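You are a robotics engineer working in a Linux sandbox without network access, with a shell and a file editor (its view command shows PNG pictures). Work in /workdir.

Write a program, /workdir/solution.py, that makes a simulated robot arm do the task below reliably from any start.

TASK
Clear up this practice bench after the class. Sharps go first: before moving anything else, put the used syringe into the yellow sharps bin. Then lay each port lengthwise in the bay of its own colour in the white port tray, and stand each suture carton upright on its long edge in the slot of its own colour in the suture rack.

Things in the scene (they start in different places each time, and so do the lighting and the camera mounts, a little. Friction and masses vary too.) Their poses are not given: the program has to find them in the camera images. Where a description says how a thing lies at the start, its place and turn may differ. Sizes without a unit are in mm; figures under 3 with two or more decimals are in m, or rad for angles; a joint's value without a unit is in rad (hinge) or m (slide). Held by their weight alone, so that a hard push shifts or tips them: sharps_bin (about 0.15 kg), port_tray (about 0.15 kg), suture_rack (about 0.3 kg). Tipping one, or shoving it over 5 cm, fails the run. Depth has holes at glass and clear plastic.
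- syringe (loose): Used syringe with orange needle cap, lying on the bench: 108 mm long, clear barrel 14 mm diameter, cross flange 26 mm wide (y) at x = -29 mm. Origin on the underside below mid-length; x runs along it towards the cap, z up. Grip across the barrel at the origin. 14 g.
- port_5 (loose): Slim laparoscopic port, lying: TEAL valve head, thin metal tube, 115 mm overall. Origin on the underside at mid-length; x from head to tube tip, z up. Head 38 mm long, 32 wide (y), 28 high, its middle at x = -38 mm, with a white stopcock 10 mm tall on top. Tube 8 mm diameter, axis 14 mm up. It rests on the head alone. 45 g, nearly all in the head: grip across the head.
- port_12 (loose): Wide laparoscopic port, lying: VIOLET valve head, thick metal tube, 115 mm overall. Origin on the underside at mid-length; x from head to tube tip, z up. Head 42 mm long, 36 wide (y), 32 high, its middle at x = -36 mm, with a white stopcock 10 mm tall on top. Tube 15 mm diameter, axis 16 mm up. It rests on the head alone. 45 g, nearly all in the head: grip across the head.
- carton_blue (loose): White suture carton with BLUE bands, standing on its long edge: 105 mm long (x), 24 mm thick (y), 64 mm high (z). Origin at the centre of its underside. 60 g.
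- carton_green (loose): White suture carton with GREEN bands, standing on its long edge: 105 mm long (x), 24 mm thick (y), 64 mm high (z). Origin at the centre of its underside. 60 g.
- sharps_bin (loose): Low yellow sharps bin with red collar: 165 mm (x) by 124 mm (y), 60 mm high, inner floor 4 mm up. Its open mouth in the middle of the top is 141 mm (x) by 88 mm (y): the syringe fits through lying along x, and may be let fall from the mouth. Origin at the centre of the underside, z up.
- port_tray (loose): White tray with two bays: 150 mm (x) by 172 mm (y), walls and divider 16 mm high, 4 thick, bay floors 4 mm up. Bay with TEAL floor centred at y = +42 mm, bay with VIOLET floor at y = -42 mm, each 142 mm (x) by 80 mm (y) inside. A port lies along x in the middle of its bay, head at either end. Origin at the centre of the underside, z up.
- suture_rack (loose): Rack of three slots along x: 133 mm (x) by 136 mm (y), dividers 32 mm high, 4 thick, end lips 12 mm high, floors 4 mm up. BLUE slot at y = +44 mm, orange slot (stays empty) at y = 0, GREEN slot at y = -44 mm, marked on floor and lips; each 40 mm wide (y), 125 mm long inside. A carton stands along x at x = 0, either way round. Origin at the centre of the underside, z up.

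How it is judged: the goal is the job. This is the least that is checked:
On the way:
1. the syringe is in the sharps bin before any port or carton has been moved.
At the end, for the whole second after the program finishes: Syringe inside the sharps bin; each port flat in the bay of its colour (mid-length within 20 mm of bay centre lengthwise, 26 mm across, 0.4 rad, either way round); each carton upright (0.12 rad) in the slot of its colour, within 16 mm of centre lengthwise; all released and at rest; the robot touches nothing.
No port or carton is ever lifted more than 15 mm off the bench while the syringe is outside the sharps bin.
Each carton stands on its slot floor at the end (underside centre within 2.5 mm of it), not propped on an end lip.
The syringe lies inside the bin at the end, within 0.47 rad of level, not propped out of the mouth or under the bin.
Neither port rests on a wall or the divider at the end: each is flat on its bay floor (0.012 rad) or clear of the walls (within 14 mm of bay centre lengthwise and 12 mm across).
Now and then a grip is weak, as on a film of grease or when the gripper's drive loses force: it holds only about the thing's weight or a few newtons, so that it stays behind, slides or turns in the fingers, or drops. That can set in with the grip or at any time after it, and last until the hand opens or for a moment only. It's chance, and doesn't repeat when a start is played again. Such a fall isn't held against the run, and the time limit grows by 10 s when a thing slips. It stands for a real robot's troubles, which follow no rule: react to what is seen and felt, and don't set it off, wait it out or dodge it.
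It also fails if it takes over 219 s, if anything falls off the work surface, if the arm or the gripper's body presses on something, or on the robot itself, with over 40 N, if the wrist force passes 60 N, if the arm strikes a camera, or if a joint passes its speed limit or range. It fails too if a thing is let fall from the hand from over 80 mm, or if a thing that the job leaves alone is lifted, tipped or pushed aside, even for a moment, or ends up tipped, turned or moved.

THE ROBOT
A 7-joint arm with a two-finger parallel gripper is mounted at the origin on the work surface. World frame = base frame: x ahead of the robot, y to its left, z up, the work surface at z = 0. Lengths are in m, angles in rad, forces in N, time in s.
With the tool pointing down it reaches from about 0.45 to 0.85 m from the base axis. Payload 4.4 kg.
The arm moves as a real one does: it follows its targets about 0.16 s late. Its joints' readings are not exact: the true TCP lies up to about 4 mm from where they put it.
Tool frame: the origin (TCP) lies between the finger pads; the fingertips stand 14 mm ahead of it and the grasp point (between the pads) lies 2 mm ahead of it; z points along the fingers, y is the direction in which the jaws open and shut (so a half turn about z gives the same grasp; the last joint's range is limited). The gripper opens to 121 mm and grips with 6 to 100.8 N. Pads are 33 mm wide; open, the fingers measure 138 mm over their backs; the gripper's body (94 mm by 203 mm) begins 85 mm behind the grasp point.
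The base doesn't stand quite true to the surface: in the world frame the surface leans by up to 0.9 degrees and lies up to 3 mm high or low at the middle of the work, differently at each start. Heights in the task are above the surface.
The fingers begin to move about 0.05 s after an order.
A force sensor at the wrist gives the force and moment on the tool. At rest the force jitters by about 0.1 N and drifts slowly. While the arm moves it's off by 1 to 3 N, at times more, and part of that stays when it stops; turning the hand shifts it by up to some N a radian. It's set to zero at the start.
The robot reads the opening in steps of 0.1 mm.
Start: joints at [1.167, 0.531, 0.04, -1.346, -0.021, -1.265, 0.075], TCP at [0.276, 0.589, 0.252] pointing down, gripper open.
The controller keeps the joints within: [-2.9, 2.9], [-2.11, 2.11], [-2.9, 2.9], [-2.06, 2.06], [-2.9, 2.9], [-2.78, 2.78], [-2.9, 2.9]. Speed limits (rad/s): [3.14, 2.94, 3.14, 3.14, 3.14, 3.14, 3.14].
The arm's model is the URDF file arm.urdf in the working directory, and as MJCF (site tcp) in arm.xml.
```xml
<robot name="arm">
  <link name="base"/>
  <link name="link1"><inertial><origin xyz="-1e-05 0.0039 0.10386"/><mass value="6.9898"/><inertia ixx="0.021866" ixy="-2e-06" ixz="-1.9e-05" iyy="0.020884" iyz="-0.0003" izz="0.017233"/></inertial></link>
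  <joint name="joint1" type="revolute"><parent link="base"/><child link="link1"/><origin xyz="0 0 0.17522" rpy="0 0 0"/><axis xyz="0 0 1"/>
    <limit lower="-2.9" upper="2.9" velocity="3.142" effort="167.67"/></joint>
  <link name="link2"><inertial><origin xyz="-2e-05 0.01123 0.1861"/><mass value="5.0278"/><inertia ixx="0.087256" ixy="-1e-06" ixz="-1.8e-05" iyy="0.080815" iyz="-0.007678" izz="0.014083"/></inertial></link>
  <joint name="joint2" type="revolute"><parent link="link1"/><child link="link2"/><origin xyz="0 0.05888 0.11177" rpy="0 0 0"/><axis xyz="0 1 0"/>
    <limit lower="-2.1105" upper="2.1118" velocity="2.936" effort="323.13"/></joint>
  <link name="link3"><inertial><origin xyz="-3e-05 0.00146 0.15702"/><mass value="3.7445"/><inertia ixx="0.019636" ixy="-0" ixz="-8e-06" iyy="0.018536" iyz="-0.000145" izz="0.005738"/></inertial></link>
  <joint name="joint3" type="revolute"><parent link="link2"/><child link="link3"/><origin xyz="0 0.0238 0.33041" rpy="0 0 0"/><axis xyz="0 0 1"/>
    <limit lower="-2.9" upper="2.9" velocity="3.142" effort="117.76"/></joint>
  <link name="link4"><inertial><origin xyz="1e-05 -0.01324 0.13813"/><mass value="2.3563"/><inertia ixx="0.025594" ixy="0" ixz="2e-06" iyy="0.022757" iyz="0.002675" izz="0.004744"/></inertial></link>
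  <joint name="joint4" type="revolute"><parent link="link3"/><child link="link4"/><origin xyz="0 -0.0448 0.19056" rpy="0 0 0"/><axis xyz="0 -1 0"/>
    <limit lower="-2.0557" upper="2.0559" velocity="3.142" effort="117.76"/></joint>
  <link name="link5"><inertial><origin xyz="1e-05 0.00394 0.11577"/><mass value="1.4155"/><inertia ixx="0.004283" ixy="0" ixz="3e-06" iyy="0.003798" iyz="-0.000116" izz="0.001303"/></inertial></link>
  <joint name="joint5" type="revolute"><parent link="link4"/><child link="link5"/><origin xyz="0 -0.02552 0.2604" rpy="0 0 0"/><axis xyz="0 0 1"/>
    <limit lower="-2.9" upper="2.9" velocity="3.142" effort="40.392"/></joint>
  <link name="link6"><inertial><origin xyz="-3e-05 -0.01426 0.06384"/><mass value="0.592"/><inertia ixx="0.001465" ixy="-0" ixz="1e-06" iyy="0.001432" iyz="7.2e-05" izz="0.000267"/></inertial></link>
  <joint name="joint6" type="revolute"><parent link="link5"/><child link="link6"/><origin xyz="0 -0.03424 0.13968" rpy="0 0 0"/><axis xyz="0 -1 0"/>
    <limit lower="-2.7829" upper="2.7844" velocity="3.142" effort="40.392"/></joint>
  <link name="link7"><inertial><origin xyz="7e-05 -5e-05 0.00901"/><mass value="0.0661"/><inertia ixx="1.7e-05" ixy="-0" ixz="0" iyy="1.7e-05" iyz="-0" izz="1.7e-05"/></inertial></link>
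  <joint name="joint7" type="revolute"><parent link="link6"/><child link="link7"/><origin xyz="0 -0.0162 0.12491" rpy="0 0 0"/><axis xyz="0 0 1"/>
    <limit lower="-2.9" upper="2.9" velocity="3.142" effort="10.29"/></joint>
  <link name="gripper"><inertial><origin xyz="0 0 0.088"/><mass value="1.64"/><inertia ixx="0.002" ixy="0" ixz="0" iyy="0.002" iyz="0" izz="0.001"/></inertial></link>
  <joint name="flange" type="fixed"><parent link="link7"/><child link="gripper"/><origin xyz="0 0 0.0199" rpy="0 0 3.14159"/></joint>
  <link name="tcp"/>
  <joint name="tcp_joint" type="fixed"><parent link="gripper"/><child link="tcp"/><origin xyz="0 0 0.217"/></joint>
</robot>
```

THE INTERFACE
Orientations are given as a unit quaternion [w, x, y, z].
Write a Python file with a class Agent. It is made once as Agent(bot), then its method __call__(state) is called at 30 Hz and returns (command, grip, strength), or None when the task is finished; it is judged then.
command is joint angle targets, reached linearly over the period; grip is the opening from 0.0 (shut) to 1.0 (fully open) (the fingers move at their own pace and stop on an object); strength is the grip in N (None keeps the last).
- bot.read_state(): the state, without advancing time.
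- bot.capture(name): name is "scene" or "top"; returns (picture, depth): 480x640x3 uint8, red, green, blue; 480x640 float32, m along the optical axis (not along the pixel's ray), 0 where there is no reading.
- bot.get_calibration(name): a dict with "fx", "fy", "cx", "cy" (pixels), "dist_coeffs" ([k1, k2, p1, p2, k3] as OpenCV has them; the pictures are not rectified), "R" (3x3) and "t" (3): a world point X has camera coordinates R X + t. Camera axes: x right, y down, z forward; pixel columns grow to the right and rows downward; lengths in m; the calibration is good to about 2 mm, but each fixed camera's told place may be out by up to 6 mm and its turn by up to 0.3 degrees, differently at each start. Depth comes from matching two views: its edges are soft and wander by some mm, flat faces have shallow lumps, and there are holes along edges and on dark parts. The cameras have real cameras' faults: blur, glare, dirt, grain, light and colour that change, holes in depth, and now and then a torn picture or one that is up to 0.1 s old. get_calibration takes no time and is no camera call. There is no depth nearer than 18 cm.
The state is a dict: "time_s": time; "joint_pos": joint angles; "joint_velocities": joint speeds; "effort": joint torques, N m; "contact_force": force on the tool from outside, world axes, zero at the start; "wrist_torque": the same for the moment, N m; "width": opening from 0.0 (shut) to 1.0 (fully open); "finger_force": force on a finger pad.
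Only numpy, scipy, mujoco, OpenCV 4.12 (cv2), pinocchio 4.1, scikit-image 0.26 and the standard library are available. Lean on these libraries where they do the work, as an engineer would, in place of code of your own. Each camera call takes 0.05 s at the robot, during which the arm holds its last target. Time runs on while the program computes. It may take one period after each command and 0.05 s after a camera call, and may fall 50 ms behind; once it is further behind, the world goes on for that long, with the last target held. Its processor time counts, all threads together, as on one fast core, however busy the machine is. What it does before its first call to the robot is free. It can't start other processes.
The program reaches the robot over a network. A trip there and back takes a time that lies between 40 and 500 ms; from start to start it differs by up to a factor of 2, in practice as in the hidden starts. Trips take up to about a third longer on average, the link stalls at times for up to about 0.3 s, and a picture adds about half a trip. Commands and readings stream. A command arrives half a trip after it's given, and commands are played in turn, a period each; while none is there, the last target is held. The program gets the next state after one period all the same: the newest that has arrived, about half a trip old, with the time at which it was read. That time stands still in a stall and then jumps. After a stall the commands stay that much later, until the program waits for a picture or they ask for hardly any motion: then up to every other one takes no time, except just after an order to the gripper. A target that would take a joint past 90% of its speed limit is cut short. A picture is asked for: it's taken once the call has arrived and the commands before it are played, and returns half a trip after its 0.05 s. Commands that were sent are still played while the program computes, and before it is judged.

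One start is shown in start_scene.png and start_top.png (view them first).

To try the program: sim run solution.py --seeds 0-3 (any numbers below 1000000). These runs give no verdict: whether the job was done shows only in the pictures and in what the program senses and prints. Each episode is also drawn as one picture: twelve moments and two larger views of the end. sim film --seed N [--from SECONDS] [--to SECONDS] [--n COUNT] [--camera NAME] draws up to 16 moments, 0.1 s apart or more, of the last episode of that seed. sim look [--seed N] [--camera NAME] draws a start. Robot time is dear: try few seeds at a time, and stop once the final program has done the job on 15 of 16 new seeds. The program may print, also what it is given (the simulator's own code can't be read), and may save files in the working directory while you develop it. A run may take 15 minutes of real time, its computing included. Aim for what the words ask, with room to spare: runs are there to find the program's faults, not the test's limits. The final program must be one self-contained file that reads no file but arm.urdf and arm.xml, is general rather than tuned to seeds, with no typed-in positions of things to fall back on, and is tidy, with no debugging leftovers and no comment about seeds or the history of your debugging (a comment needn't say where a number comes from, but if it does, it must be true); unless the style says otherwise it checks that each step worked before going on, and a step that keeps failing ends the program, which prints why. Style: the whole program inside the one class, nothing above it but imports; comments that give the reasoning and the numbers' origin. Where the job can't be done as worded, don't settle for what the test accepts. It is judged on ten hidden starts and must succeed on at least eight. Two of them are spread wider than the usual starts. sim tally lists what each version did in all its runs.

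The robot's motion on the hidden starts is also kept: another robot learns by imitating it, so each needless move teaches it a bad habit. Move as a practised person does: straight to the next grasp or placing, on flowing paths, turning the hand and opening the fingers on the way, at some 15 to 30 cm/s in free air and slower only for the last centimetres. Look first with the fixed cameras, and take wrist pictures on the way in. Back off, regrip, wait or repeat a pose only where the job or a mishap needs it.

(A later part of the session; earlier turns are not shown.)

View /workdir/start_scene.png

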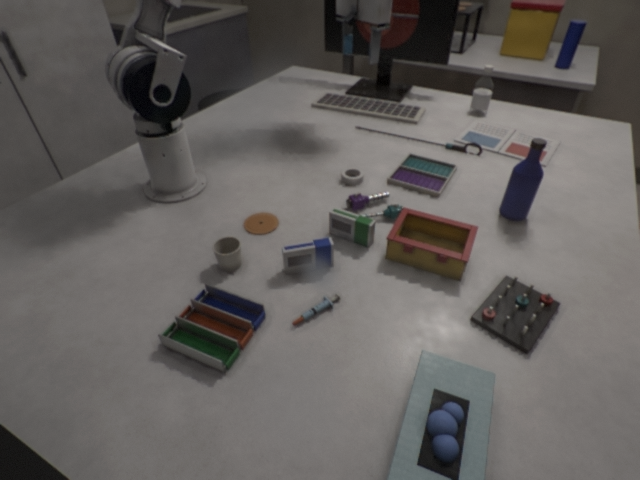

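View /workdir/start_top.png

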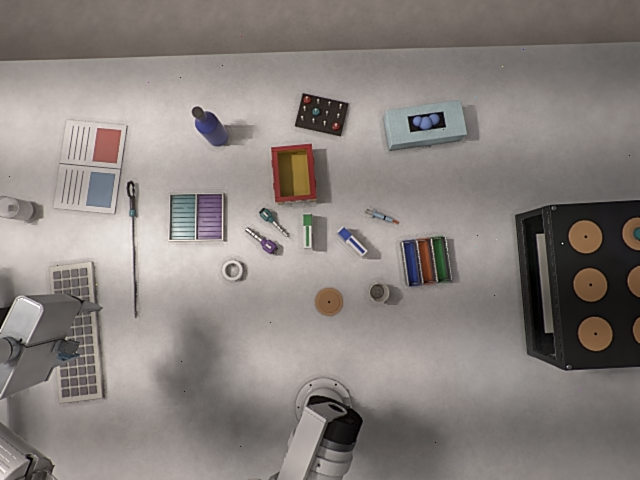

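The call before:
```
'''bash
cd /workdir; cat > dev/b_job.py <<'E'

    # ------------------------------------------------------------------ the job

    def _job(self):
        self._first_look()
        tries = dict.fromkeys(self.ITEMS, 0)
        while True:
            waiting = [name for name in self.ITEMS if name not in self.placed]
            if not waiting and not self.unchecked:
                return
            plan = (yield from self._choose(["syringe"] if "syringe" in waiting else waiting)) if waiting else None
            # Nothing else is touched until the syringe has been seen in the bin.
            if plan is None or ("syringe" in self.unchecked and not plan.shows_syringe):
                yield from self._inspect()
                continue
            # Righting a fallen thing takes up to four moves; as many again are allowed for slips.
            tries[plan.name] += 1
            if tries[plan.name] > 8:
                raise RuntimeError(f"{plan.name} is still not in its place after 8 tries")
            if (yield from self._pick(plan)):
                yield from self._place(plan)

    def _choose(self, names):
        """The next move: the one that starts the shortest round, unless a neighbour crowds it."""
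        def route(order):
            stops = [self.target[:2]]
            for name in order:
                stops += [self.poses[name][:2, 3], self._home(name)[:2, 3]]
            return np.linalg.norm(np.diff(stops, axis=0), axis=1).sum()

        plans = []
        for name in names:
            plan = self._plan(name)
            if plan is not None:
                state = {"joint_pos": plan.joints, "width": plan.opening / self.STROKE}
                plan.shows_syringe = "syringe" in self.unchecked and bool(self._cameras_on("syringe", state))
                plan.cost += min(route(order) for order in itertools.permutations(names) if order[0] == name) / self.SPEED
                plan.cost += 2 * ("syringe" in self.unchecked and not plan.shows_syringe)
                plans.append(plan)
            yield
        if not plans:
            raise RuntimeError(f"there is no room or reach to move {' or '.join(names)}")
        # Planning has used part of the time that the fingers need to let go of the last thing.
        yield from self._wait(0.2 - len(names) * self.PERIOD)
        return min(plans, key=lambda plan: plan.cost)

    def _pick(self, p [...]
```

```text
0
   pick syringe [ 0.47  0.1   0.02 -0.06  0.    0.  ] open 0.044 to [ 0.54 -0.31  0.04 -0.15  0.    0.  ] 3.562
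   pick port_12 [ 0.55 -0.16  0.02 -0.78  0.    0.  ] open 0.066 to [0.49 0.41 0.03 0.07 0.   0.  ] 7.256
   pick port_5 [0.41 0.23 0.02 0.9  0.   0.  ] open 0.062 to [0.42 0.49 0.03 0.07 0.   0.  ] 4.874
   pick carton_green [ 0.63  0.22  0.05 -1.18  0.    0.  ] open 0.054 to [ 0.64 -0.02  0.05 -0.15  0.    0.  ] 3.737
   pick carton_blue [ 0.68 -0.14  0.05  1.22  0.    0.  ] open 0.054 to [ 0.66  0.07  0.05 -0.15  0.    0.  ] 1.838
   inspect {'carton_blue', 'carton_green'}
   moved [0.  0.  0.1]
  time 31.6 [0.91 0.41 1.21 0.6  0.92 0.44 2.08] [1.11] zmax 0.18
1
   pick syringe [ 0.46  0.09  0.02 -0.19  0.    0.  ] open 0.044 to [0.5  0.43 0.04 0.14 0.   0.  ] 3.428
   inspect {'syringe'}
   moved [-0.06  0.1   0.11]
   pick carton_blue [ 0.56  0.24  0.05 -0.28  0.    0.  ] open 0.054 to [ 0.67 -0.05  0.05  0.01  0.    0.  ] 6.530
   pick carton_green [0.65 0.16 0.05 1.44 0.   0.  ] open 0.054 to [ 0.67 -0.13  0.05  0.01  0.    0.  ] 4.914
   pick port_5 [ 0.64 -0.25  0.02  0.97  0.    0.  ] open 0.062 to [ 0.52 -0.26  0.03 -0.03  0.    0.  ] 2.955
   pick port_12 [ 0.43 -0.13  0.02  1.29  0.    0.  ] open 0.066 to [ 0.44 -0.34  0.03 -0.03  0.    0.  ] 2.154
   inspect {'port_12'}
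   moved [0.   0.   0.12]
  time 33.0 [0.93 0.43 1.21 0.57 0.92 0.55 1.9 ] [1.02] zmax 0.19
2
   pick syringe [0.48 0.03 0.02 0.2  0.   0.  ] open 0.044 to [ 0.7   0.09  0.04 -0.12  0.    0.  ] 3.147
   pick carton_green [ 0.39 -0.22  0.05 -0.13  0.    0.  ] open 0.054 to [ 0.65 -0.35  0.05 -0.1   0.    0.  ] 7.980
   pick carton_blue [ 0.55 -0.16  0.05  0.24  0.    0.  ] open 0.054 to [ 0.66 -0.26  0.05 -0.1   0.    0.  ] 5.613
   pick port_12 [ 0.56  0.25  0.02 -1.45  0.    0.  ] open 0.066 to [ 0.52  0.39  0.03 -0.14  0.    0.  ] 4.870
   pick port_5 [0.37 0.27 0.02 1.34 0.   0.  ] open 0.062 to [ 0.61  0.46  0.03 -0.14  0.    0.  ] 2.598
   inspect {'port_5'}
   moved [ 0.   -0.    0.12]
  time 32.3 [1.12 0.6  1.64 0.73 1.59 0.5  2.24] [1.09] zmax 0.13
3
   pick syringe [ 0.58 -0.08  0.02  2.13  0.    0.  ] open 0.044 to [0.44 0.29 0.04 3.17 0.   0.  ] 4.423
   inspect {'syringe'}
   moved [-0.02  0.06  0.11]
   pick carton_blue [0.45 0.14 0.05 0.91 0.   0.  ] open 0.054 to [0.65 0.1  0.05 0.01 0.   0.  ] 7.541
   pick carton_green [0.5  0.02 0.05 0.33 0.   0.  ] open 0.054 to [0.65 0.01 0.05 0.01 0.   0.  ] 5.433
   pick port_5 [0.55 0.18 0.02 1.17 0.   0.  ] open 0.062 to [ 0.42 -0.38  0.03 -0.1   0.    0.  ] 4.780
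   pick port_12 [ 0.51 -0.24  0.02 -0.55  0.    0.  ] open 0.066 to [ 0.41 -0.46  0.03 -0.1   0.    0.  ] 1.615
   inspect {'port_12'}
   moved [0.   0.   0.12]
  time 34.0 [1.09 0.47 1.21 0.65 1.17 0.59 1.75] [1.05] zmax 0.18
4
   pick syringe [0.62 0.1  0.02 1.44 0.   0.  ] open 0.044 to [ 0.7  -0.11  0.04 -0.13  0.    0.  ] 3.278
   pick carton_green [ 0.43 -0.01  0.05 -0.78  0.    0.  ] open 0.054 to [ 0.52 -0.4   0.05 -0.01  0.    0.  ] 10.882
   pick port_12 [ 0.51 -0.07  0.02  0.87  0.    0.  ] open 0.066 to [ 0.5   0.41  0.03 -0.1   0.    0.  ] 8.609
   pick carton_blue [ 0.51  0.12  0.05 -0.09  0.    0.  ] open 0.054 to [ 0.52 -0.32  0.05 -0.01  0.    0.  ] 5.320
   pick port_5 [ 0.54 -0.16  0.02  0.51  0.    0.  ] open 0.062 to [ 0.51  0.49  0.03 -0.1   0.    0.  ] 3.088
   inspect {'port_5'}
   moved [ 0.   -0.    0.12]
  time 34.5 [1.21 0.58 1.27 0.83 1.16 0.48 1.61] [1.16] zmax 0.14
5
   pick syringe [ 0.53 -0.21  0.02  1.44  0.    0.  ] open 0.044 to [ 0.56 -0.41  0.04 -0.07  0.    0.  ] 4.059
   pick carton_green [ 0.46 -0.16  0.05  1.41  0.    0.  ] open 0.054 to [ 0.55  0.4   0.05 -0.09  0.    0.  ] 8.506
   pick port_5 [ 0.57  0.15  0.02 -0.41  0.    0.  ] open 0.062 to [ 0.7   0.04  0.03 -0.14  0.    0.  ] 5.275
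   pick port_12 [ 0.44 -0.    0.02  0.74  0.    0.  ] open 0.066 to [ 0.62 -0.03  0.03 -0.14  0.    0.  ] 4.262
   pick carton_blue [ 0.39  0.24  0.05 -1.24  0.    0.  ] open 0.054 to [ 0.56  0.49  0.05 -0.09  0.    0.  ] 2.832
   inspect {'carton_blue'}
   moved [0.  0.  0.1]
  time 32.8 [1.02 0.68 1.45 0.83 1.7  0.52 2.2 ] [1.03] zmax 0.15
6
   pick syringe [ 0.52  0.16  0.02 -0.54  0.    0.  ] open 0.044 to [ 0.51 -0.48  0.04 -0.04  0.    0.  ] 4.470
   pick port_5 [ 0.62 -0.23  0.02 -0.09  0.    0.  ] open 0.062 to [ 0.65  0.13  0.03 -0.05  0.    0.  ] 7.587
   pick port_12 [ 0.54 -0.13  0.02  0.89  0.    0.  ] open 0.066 to [ 0.65  0.05  0.03 -0.05  0.    0.  ] 5.713
   pick carton_green [ 0.43 -0.1   0.05 -0.24  0.    0.  ] open 0.054 to [0.56 0.34 0.05 0.11 0.   0.  ] 3.725
   pick carton_blue [ 0.52  0.23  0.05 -0.08  0.    0.  ] open 0.054 to [0.55 0.43 0.05 0.11 0.   0.  ] 1.193
   inspect {'carton_blue'}
   moved [0.  0.  0.1]
  time 32.2 [0.74 0.41 1.21 0.57 0.85 0.55 1.88] [1.17] zmax 0.15
7
   pick syringe [ 0.56 -0.16  0.02  1.52  0.    0.  ] open 0.044 to [ 0.58 -0.4   0.04 -0.08  0.    0.  ] 4.079
   pick carton_green [ 0.48 -0.19  0.05 -1.54  0.    0.  ] open 0.054 to [ 0.64 -0.03  0.05 -0.06  0.    0.  ] 6.564
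   pick port_12 [0.45 0.01 0.02 1.   0.   0.  ] open 0.066 to [0.6  0.26 0.03 0.1  0.   0.  ] 4.757
   pick port_5 [0.62 0.14 0.02 0.03 0.   0.  ] open 0.062 to [0.59 0.35 0.03 0.1  0.   0.  ] 2.835
   pick carton_blue [0.43 0.13 0.05 1.12 0.   0.  ] open 0.054 to [ 0.64  0.06  0.05 -0.06  0.    0.  ] 2.270
   inspect {'carton_blue'}
   moved [0.  0.  0.1]
  time 31.1 [1.28 0.58 1.42 0.72 1.38 0.44 2.22] [1.06] zmax 0.12
8
   pick syringe [0.51 0.01 0.02 1.09 0.   0.  ] open 0.044 to [ 0.68 -0.    0.04  0.08  0.    0.  ] 2.996
   pick carton_green [0.63 0.17 0.05 1.21 0.   0.  ] open 0.054 to [ 0.53  0.4   0.05 -0.07  0.    0.  ] 8.560
   pick carton_blue [0.53 0.26 0.05 0.44 0.   0.  ] open 0.054 to [ 0.54  0.49  0.05 -0.07  0.    0.  ] 6.727
   pick port_5 [ 0.49 -0.22  0.02  1.07  0.    0.  ] open 0.062 to [ 0.45 -0.43  0.03 -0.04  0.    0.  ] 5.734
   pick port_12 [ 0.4  -0.23  0.02  1.1   0.    0.  ] open 0.066 to [ 0.45 -0.51  0.03 -0.04  0.   -0.3 ] 3.721
   inspect {'port_12'}
   moved [-0.    0.    0.12]
  time 32.2 [0.88 0.43 1.21 1.43 1.79 1.89 2.23] [1.09 0.13 0.13 0.13 0.13] zmax 0.15
9
   pick syringe [ 0.54 -0.09  0.02  0.99  0.    0.  ] open 0.044 to [ 0.6  -0.38  0.04  0.08  0.    0.  ] 3.767
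   pick port_5 [ 0.48 -0.27  0.02  1.43  0.    0.  ] open 0.062 to [0.56 0.36 0.03 0.13 0.   0.  ] 7.988
   pick carton_green [0.57 0.14 0.05 0.11 0.   0.  ] open 0.054 to [ 0.68 -0.03  0.05 -0.13  0.    0.  ] 4.722
   pick port_12 [ 0.49 -0.05  0.02  1.17  0.    0.  ] open 0.066 to [0.57 0.28 0.03 0.13 0.   0.  ] 3.757
   pick carton_blue [0.47 0.17 0.05 0.77 0.   0.  ] open 0.054 to [ 0.69  0.06  0.05 -0.13  0.    0.  ] 1.775
   inspect {'carton_blue'}
   moved [0.  0.  0.1]
  time 32.3 [0.99 0.41 1.21 0.68 0.74 0.43 2.01] [1.09] zmax 0.14
10
   pick syringe [ 0.44 -0.06  0.02 -0.11  0.    0.  ] open 0.044 to [ 0.45 -0.31  0.04 -0.11  0.    0.  ] 3.488
   pick port_5 [ 0.49 -0.15  0.02  0.33  0.    0.  ] open 0.062 to [0.58 0.41 0.03 0.1  0.   0.  ] 6.965
   pick carton_green [ 0.41  0.14  0.05 -1.03  0.    0.  ] open 0.054 to [ 0.66 -0.08  0.05 -0.05  0.    0.  ] 4.894
   pick carton_blue [ 0.67 -0.17  0.05  0.24  0.    0.  ] open 0.054 to [ 0.67  0.01  0.05 -0.05  0.    0.  ] 2.241
   pick port_12 [ 0.6   0.11  0.02 -1.35  0.    0.  ] open 0.066 to [0.58 0.33 0.03 0.1  0.   0.  ] 1.859
   inspect {'port_12'}
   moved [0.   0.   0.12]
  time 31.3 [1.29 0.58 1.22 0.76 1.23 0.5  1.85] [1.] zmax 0.16
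11
   first syringe [0.74] 0.739
   pick syringe [ 0.48  0.1   0.02 -0.06  0.    0.  ] open 0.044 to [ 0.55 -0.01  0.04 -0.14  0.    0.  ] 2.596
   pick carton_blue [0.69 0.12 0.05 0.34 0.   0.  ] open 0.054 to [0.49 0.49 0.05 0.01 0.   0.  ] 7.784
   pick carton_green [ 0.45  0.23  0.05 -1.32  0.    0.  ] open 0.054 to [0.49 0.4  0.05 0.01 0.   0.  ] 6.117
   pick port_5 [ 0.45 -0.15  0.02  0.34  0.    0.  ] open 0.062 to [ 0.68 -0.27  0.03 -0.11  0.    0.  ] 4.179
   pick port_12 [ 0.49 -0.29  0.02 -1.51  0.    0.  ] open 0.066 to [ 0.67 -0.36  0.03 -0.11  0.    0.  ] 1.991
   inspect {'port_12'}
   moved [-0.06  0.1   0.12]
  time 32.5 [1.05 0.49 1.32 0.66 1.22 0.51 1.6 ] [1.08] zmax 0.13
12
   pick syringe [0.58 0.24 0.02 0.93 0.   0.  ] open 0.044 to [ 0.48 -0.46  0.04 -0.1   0.    0.  ] 4.355
   pick carton_green [ 0.57 -0.21  0.05 -0.79  0.    0.  ] open 0.054 to [0.63 0.04 0.05 0.01 0.   0.  ] 7.840
   pick carton_blue [0.44 0.04 0.05 0.28 0.   0.  ] open 0.054 to [0.62 0.12 0.05 0.01 0.   0.  ] 5.814
   pick port_12 [ 0.69 -0.2   0.02 -0.52  0.    0.  ] open 0.066 to [ 0.48  0.38  0.03 -0.12  0.    0.  ] 4.557
   pick port_5 [0.55 0.3  0.02 0.87 0.   0.  ] open 0.062 to [ 0.42  0.47  0.03 -0.12  0.    0.  ] 1.534
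   inspect {'port_5'}
   moved [0.   0.   0.12]
  time 33.4 [0.94 0.69 1.55 0.57 1.63 0.57 1.85] [1.] zmax 0.13
13
   pick syringe [0.47 0.15 0.02 2.08 0.   0.  ] open 0.044 to [ 0.54 -0.44  0.04 -0.07  0.    0.  ] 4.479
   pick carton_green [ 0.58 -0.23  0.05  0.22  0.    0.  ] open 0.054 to [0.72 0.05 0.05 0.09 0.   0.  ] 8.448
   pick carton_blue [ 0.46 -0.17  0.05 -1.42  0.    0.  ] open 0.054 to [0.71 0.14 0.05 0.09 0.   0.  ] 7.291
   pick port_5 [ 0.48  0.03  0.02 -0.03  0.    0.  ] open 0.062 to [ 0.65  0.42  0.03 -0.16  0.    0.  ] 4.209
   pick port_12 [ 0.55  0.13  0.02 -1.28  0.    0.  ] open 0.066 to [ 0.64  0.34  0.03 -0.16  0.    0.  ] 2.212
   inspect {'port_12'}
   moved [0.   0.   0.12]
  time 32.9 [0.86 0.47 1.21 0.88 0.84 0.47 1.53] [1.08] zmax 0.15
14
   pick syringe [ 0.55 -0.3   0.02 -0.43  0.    0.  ] open 0.044 to [0.43 0.3  0.04 0.1  0.   0.  ] 5.826
   inspect {'syringe'}
   moved [-0.01  0.06  0.11]
   pick carton_blue [0.49 0.14 0.05 0.02 0.   0.  ] open 0.054 to [ 0.7  -0.05  0.05 -0.13  0.    0.  ] 8.293
   pick carton_green [ 0.53  0.01  0.05 -0.64  0.    0.  ] open 0.054 to [ 0.69 -0.13  0.05 -0.13  0.    0.  ] 6.739
   pick port_5 [ 0.36 -0.19  0.02 -0.04  0.    0.  ] open 0.062 to [ 0.44 -0.43  0.03  0.07  0.    0.  ] 6.058
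   pick port_12 [ 0.66  0.11  0.02 -0.1   0.    0.  ] open 0.066 to [ 0.52 -0.51  0.03  0.07  0.   -0.3 ] 5.460
   inspect {'port_12'}
   moved [-0.06  0.1   0.12]
  time 37.9 [1.3  1.01 1.62 0.82 1.88 1.   1.52] [1.03] zmax 0.18
15
   pick syringe [ 0.61 -0.26  0.02  0.84  0.    0.  ] open 0.044 to [ 0.61 -0.04  0.04 -0.14  0.    0.  ] 4.229
   pick carton_green [ 0.4   0.17  0.05 -0.38  0.    0.  ] open 0.054 to [0.5  0.28 0.05 0.11 0.   0.  ] 5.991
   pick carton_blue [0.62 0.24 0.05 1.53 0.   0.  ] open 0.054 to [0.49 0.36 0.05 0.11 0.   0.  ] 4.999
   pick port_5 [ 0.59  0.1   0.02 -0.99  0.    0.  ] open 0.062 to [ 0.47 -0.24  0.03 -0.04  0.    0.  ] 3.700
   pick port_12 [ 0.46 -0.14  0.02 -0.25  0.    0.  ] open 0.057 to [ 0.4  -0.32  0.03 -0.04  0.    0.  ] 1.042
   inspect {'port_12'}
   moved [0.   0.   0.12]
  time 31.2 [1.11 0.73 1.35 0.46 1.51 0.55 1.97] [1.03] zmax 0.16
```

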